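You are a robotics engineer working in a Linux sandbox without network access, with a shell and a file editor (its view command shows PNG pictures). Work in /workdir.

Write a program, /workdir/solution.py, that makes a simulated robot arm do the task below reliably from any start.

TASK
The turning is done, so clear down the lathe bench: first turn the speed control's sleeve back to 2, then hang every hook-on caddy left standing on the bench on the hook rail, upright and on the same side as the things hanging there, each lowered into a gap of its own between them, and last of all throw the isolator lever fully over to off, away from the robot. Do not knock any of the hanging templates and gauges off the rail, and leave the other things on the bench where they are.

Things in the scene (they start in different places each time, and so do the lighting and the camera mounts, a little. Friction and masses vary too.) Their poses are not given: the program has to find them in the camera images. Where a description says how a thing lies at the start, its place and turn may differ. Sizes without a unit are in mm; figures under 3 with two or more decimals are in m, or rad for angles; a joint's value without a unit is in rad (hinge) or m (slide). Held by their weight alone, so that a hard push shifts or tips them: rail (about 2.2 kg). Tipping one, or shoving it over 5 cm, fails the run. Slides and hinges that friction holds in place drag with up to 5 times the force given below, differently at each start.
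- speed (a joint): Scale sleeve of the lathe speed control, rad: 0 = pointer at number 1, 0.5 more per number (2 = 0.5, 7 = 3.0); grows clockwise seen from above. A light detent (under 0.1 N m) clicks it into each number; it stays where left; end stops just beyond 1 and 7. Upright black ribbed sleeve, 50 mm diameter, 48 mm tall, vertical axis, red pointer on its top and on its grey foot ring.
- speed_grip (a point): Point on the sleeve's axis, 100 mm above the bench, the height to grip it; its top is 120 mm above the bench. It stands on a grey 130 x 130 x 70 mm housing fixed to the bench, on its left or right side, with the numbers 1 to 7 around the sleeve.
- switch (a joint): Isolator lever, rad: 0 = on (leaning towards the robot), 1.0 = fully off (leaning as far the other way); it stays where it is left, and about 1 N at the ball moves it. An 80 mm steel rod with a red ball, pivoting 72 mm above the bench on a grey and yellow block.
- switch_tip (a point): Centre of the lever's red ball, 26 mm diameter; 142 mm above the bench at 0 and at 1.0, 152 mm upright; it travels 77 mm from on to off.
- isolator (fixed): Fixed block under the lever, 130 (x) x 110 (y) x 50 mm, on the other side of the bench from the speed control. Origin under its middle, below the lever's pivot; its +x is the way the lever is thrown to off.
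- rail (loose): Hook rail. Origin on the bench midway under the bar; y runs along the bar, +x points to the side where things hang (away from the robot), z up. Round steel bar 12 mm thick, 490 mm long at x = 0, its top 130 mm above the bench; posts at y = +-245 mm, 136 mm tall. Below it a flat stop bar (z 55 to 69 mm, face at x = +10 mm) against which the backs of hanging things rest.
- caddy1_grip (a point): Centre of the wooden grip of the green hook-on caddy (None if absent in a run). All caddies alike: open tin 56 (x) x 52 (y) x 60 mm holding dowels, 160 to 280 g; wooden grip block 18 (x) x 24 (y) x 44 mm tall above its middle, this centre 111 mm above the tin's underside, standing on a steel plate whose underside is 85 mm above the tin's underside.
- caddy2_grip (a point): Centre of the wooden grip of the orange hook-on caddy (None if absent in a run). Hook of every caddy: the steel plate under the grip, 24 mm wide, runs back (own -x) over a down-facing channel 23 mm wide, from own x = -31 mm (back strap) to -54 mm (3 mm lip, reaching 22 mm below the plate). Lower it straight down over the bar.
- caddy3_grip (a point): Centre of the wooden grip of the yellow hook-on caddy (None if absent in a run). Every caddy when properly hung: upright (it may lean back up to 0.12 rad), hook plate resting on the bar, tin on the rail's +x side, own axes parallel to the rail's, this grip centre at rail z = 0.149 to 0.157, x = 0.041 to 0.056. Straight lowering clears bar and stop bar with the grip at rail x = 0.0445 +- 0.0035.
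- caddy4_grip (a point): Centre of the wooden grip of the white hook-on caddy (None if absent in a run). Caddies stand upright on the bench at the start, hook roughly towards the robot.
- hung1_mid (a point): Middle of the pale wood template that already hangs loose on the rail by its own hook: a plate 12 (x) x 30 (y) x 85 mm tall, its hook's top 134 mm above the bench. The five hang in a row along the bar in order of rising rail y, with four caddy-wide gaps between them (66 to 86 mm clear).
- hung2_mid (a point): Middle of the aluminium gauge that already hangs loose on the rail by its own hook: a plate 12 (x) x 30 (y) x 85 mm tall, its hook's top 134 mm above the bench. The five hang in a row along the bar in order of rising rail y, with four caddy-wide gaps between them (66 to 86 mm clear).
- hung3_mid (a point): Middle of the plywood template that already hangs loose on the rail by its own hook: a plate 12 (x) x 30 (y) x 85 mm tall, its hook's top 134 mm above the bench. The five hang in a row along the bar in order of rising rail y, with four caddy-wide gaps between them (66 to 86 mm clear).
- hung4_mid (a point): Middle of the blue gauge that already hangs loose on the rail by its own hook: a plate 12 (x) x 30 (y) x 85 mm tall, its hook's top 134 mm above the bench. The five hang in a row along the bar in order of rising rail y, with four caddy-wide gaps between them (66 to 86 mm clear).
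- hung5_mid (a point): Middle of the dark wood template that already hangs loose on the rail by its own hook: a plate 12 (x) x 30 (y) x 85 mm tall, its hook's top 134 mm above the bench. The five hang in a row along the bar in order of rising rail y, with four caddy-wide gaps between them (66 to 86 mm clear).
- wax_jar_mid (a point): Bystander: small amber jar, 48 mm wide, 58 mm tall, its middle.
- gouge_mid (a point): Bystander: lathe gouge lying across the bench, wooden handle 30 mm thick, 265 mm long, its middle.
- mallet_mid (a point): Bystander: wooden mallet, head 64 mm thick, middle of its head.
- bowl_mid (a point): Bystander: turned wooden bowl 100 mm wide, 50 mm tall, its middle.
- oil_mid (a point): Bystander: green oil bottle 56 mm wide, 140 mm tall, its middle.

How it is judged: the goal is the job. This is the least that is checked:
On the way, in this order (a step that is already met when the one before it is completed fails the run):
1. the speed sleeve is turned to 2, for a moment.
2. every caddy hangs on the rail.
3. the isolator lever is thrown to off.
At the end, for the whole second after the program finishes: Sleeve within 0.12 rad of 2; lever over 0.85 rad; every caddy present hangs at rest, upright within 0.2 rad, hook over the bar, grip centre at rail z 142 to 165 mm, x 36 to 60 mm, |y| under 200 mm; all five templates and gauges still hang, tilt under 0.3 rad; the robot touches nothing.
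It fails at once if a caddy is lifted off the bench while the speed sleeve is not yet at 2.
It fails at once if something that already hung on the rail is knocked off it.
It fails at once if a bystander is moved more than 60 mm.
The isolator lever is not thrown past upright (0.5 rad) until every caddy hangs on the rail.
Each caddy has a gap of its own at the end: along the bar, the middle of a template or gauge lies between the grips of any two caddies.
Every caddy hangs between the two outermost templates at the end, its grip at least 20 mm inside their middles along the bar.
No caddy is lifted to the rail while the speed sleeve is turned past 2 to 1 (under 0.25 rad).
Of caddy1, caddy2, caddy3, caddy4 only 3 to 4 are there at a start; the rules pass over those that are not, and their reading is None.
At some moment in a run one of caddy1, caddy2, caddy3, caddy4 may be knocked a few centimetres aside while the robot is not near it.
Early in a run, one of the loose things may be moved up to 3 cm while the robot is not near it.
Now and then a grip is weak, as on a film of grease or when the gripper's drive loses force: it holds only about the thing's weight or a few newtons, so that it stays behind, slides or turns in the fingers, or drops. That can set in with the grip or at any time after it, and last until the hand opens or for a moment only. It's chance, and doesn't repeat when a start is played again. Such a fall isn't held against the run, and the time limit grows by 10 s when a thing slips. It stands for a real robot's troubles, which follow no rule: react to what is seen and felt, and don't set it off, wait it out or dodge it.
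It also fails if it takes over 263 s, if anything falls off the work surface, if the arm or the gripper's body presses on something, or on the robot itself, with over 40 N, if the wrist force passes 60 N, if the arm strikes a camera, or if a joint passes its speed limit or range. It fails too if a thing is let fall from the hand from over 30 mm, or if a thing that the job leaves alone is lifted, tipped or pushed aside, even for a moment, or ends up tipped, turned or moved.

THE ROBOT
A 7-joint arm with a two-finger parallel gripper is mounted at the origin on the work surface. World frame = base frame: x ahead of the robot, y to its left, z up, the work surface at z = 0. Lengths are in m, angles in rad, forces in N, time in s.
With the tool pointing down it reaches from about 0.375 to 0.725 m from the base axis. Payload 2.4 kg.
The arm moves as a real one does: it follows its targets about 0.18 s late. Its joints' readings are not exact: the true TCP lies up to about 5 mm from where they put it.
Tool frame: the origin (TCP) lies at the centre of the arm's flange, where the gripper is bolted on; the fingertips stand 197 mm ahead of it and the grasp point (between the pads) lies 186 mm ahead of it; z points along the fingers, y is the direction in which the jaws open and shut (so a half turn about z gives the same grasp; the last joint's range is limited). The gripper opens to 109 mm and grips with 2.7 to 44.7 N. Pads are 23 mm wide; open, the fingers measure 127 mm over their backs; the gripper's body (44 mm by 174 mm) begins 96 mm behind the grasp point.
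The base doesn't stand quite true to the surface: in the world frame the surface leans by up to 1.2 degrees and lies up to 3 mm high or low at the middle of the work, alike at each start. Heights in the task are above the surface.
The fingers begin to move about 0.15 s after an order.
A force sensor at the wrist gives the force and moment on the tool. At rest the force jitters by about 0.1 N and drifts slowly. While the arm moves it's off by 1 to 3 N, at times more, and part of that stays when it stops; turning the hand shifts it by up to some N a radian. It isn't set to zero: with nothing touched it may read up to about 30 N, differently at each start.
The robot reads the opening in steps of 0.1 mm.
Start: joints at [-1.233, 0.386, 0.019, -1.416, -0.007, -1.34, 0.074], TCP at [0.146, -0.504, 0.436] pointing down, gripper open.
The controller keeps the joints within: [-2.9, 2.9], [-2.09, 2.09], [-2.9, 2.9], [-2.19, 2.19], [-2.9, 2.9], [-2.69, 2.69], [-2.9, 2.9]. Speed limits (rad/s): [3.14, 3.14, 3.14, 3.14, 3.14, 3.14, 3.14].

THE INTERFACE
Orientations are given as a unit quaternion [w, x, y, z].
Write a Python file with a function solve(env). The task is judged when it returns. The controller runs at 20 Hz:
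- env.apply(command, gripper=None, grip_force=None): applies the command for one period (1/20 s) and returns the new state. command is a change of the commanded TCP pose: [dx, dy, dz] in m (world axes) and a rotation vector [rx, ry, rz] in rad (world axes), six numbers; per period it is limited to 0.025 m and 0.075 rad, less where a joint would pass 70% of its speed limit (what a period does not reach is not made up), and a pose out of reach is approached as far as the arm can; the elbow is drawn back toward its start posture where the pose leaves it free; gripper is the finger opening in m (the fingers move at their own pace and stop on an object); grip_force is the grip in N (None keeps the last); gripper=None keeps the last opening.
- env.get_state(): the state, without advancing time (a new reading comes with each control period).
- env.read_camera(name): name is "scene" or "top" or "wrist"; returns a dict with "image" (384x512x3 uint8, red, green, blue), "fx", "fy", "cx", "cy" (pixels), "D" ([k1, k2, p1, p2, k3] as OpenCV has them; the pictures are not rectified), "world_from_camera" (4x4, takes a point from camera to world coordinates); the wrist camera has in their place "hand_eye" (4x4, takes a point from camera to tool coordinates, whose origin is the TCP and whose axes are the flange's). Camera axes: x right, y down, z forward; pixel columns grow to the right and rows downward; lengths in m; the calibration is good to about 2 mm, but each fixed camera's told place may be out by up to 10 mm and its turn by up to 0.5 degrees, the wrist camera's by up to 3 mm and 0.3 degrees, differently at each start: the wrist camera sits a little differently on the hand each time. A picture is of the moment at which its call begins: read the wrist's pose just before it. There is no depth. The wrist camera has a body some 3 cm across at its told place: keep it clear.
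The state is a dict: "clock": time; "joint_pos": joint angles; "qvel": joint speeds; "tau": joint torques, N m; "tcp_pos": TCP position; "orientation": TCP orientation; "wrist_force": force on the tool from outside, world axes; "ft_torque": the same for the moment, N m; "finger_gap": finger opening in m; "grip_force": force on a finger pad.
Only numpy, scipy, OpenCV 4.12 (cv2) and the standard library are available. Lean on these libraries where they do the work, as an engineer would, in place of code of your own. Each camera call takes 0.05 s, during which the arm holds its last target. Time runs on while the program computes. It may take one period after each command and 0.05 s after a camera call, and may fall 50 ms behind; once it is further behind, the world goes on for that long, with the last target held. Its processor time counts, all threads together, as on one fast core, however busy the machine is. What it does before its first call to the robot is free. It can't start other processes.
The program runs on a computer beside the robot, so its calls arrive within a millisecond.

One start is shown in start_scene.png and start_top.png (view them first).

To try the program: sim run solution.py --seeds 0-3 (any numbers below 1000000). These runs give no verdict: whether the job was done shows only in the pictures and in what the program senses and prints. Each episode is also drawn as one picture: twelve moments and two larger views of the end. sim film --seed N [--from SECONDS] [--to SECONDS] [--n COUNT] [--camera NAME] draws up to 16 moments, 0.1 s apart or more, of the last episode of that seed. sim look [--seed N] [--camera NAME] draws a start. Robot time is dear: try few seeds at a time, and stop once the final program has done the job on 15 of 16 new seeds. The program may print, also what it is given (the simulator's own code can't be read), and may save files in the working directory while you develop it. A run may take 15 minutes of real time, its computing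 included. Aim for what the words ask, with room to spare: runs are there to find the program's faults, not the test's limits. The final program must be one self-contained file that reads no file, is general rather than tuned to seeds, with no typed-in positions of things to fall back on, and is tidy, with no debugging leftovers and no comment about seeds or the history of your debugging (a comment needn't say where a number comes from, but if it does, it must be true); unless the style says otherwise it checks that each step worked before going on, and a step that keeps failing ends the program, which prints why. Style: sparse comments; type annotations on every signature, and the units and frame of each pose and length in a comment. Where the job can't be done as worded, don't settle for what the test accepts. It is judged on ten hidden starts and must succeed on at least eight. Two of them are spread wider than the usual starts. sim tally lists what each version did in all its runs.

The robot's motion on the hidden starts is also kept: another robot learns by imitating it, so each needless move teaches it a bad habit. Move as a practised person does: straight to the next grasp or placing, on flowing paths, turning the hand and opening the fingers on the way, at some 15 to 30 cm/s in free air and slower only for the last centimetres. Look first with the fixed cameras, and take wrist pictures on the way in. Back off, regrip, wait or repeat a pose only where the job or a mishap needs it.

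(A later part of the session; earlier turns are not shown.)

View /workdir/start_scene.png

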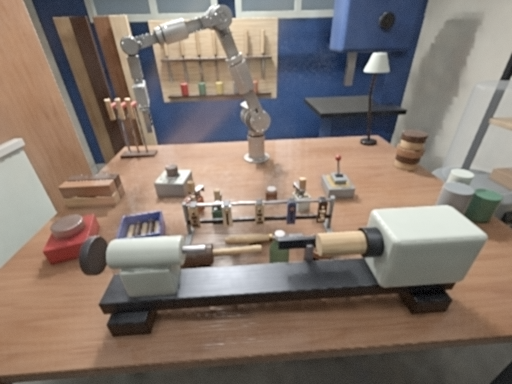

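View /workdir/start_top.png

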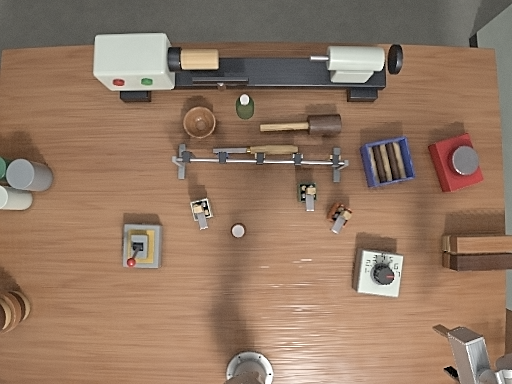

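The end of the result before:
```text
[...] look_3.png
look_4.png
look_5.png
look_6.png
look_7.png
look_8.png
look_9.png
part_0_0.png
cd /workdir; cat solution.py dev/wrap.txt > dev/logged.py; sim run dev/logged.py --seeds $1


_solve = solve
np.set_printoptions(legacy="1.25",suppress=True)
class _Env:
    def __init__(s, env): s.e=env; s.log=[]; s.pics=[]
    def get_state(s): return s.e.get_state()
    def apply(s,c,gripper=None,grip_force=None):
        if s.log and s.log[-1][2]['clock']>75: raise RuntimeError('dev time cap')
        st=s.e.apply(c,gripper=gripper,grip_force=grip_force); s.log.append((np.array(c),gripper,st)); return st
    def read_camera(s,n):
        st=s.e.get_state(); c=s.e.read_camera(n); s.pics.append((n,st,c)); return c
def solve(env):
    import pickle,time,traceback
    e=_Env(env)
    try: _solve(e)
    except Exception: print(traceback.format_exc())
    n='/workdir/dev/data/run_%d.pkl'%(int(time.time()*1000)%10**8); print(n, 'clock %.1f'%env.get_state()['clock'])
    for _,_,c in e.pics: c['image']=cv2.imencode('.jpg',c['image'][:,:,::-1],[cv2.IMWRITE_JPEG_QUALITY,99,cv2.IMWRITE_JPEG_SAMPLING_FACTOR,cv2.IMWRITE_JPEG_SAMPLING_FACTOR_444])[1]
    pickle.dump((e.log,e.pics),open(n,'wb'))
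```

View /workdir/pics/film_22_7.png

View /workdir/pics/film_22_8.png

```bash
cd /workdir && ls -lt dev/data | head -14; cat dev/sheet.py; sim --help; sim tally --help
```

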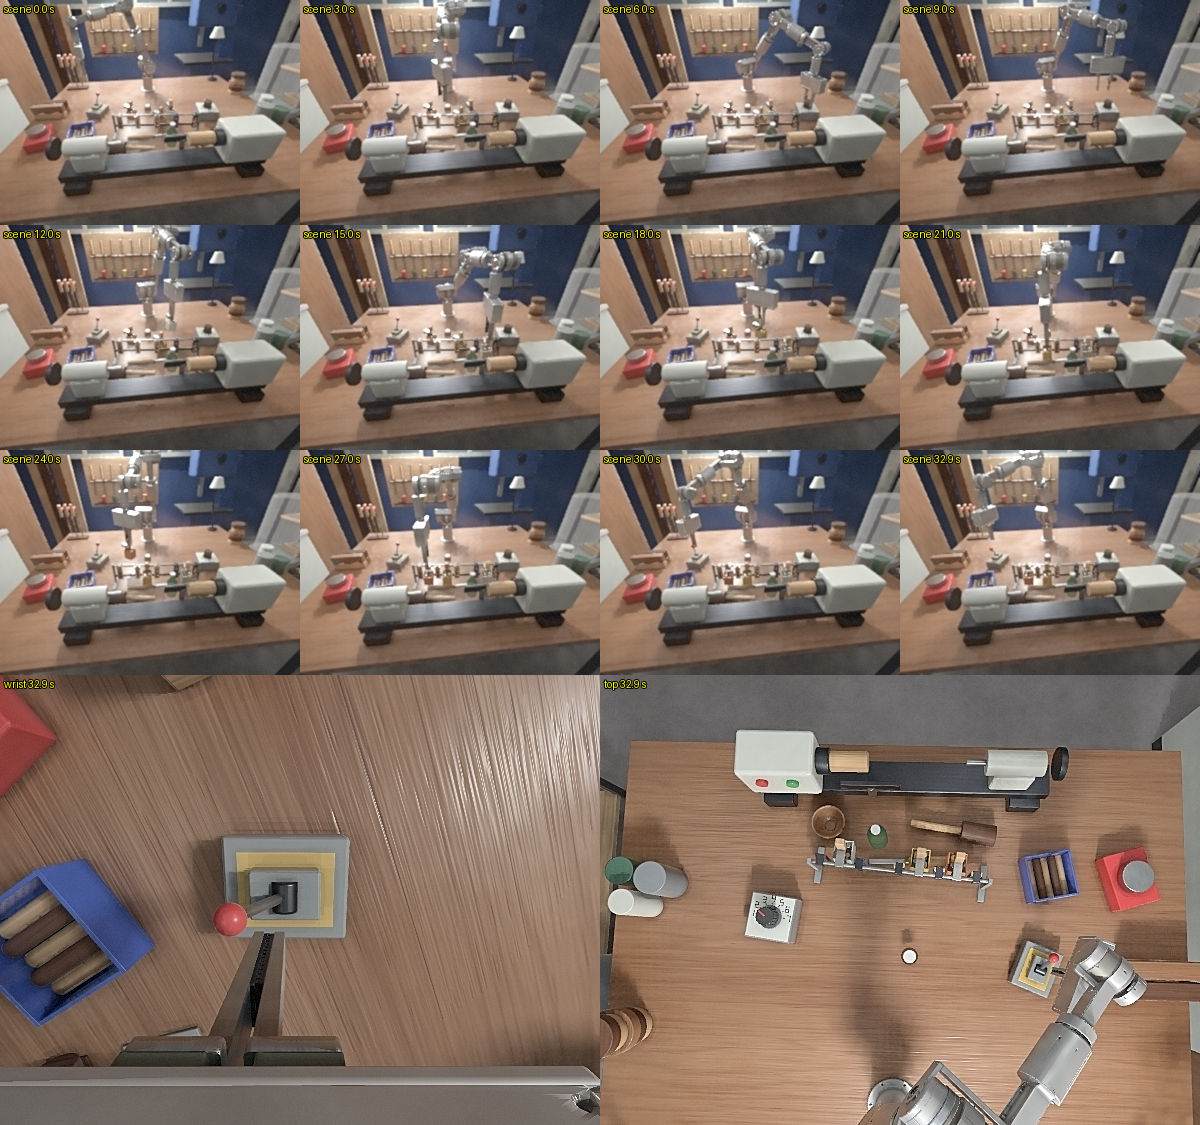

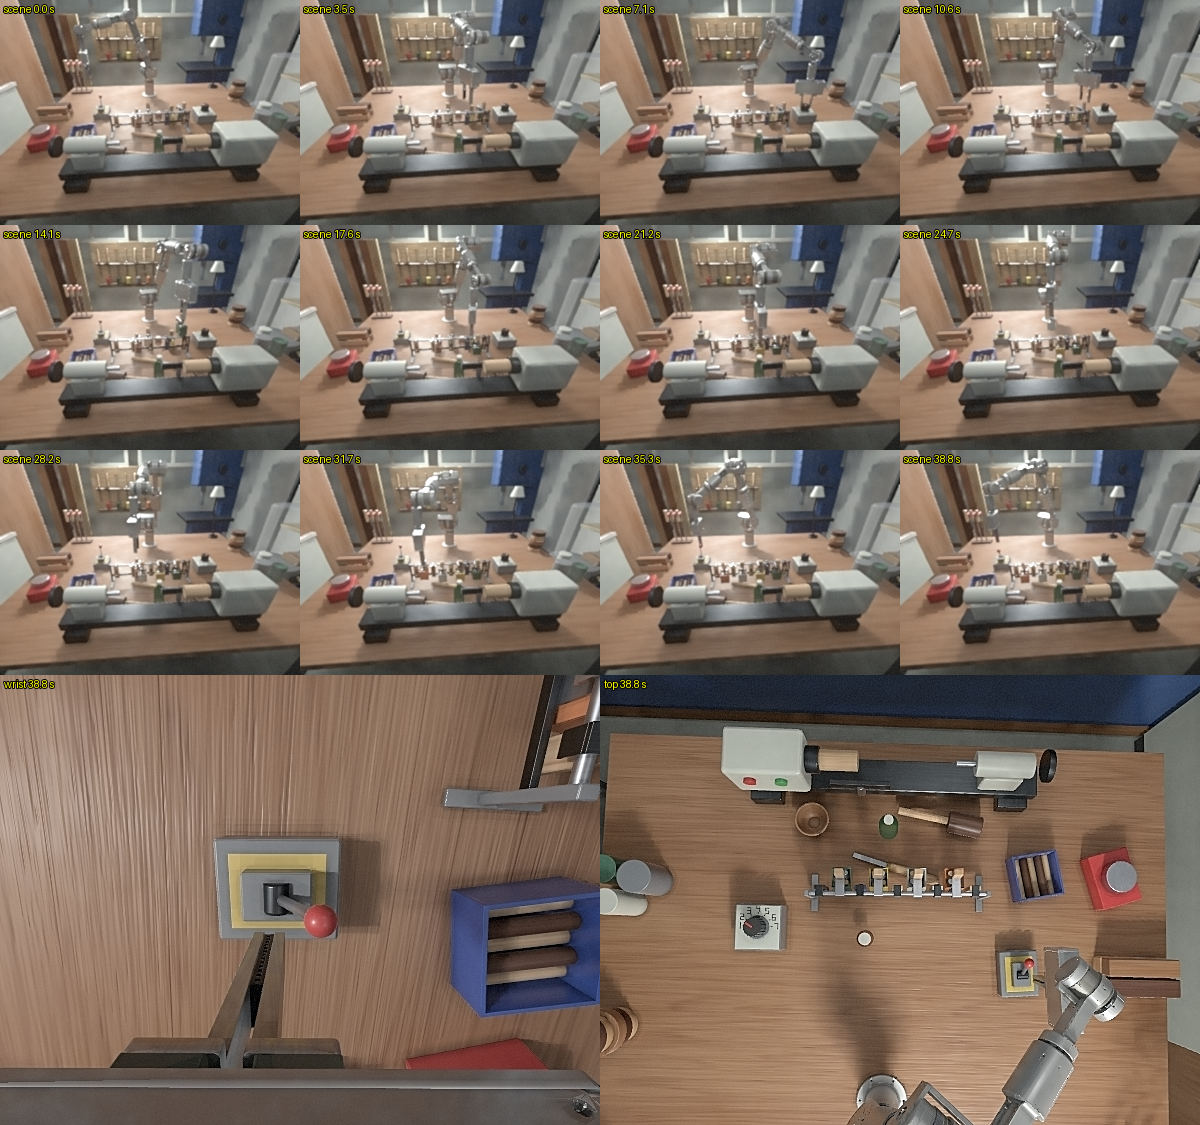

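```text
total 265308
-rw-r--r-- 1 agent agent 17911538 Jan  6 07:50 run_21807585.pkl
-rw-r--r-- 1 agent agent 12253862 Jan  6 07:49 run_21768226.pkl
-rw-r--r-- 1 agent agent 17730902 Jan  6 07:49 run_21763162.pkl
-rw-r--r-- 1 agent agent 15683483 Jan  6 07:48 run_21707957.pkl
-rw-r--r-- 1 agent agent 15503372 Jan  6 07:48 run_21699208.pkl
-rw-r--r-- 1 agent agent 13044499 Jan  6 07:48 run_21689068.pkl
-rw-r--r-- 1 agent agent 18988652 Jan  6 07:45 run_21528506.pkl
-rw-r--r-- 1 agent agent 15676466 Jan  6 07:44 run_21493039.pkl
-rw-r--r-- 1 agent agent 16611224 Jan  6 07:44 run_21491710.pkl
-rw-r--r-- 1 agent agent 16007199 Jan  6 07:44 run_21486080.pkl
-rw-r--r-- 1 agent agent 17254268 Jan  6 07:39 run_21150008.pkl
-rw-r--r-- 1 agent agent 16561845 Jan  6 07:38 run_21135872.pkl
-rw-r--r-- 1 agent agent  1953834 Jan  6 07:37 run_21051298.pkl
from tl import *
log,pics=load(sys.argv[1]);a,b=map(float,sys.argv[2:4]);c=[]
P=[p for p in pics if a<=p[1]['clock']<=b];P=P[::max(1,-(-len(P)//12))]
for n,s,p in P:
    i=p['image'][:,:,::-1].copy();cv2.putText(i,'%.2f'%s['clock'],(5,20),0,.7,(0,255,255),2);c.append(i)
c+=[c[0]*0]*(-len(c)%3);cv2.imwrite('/workdir/dev/a.png',np.vstack([np.hstack(c[i:i+3]) for i in range(0,len(c),3)]))
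usage: sim [-h] {run,look,film,tally} ...

positional arguments:
  {run,look,film,tally}

options:
  -h, --help            show this help message and exit
usage: sim tally [-h] [program]

positional arguments:
  program

options:
  -h, --help  show this help message and exit
```

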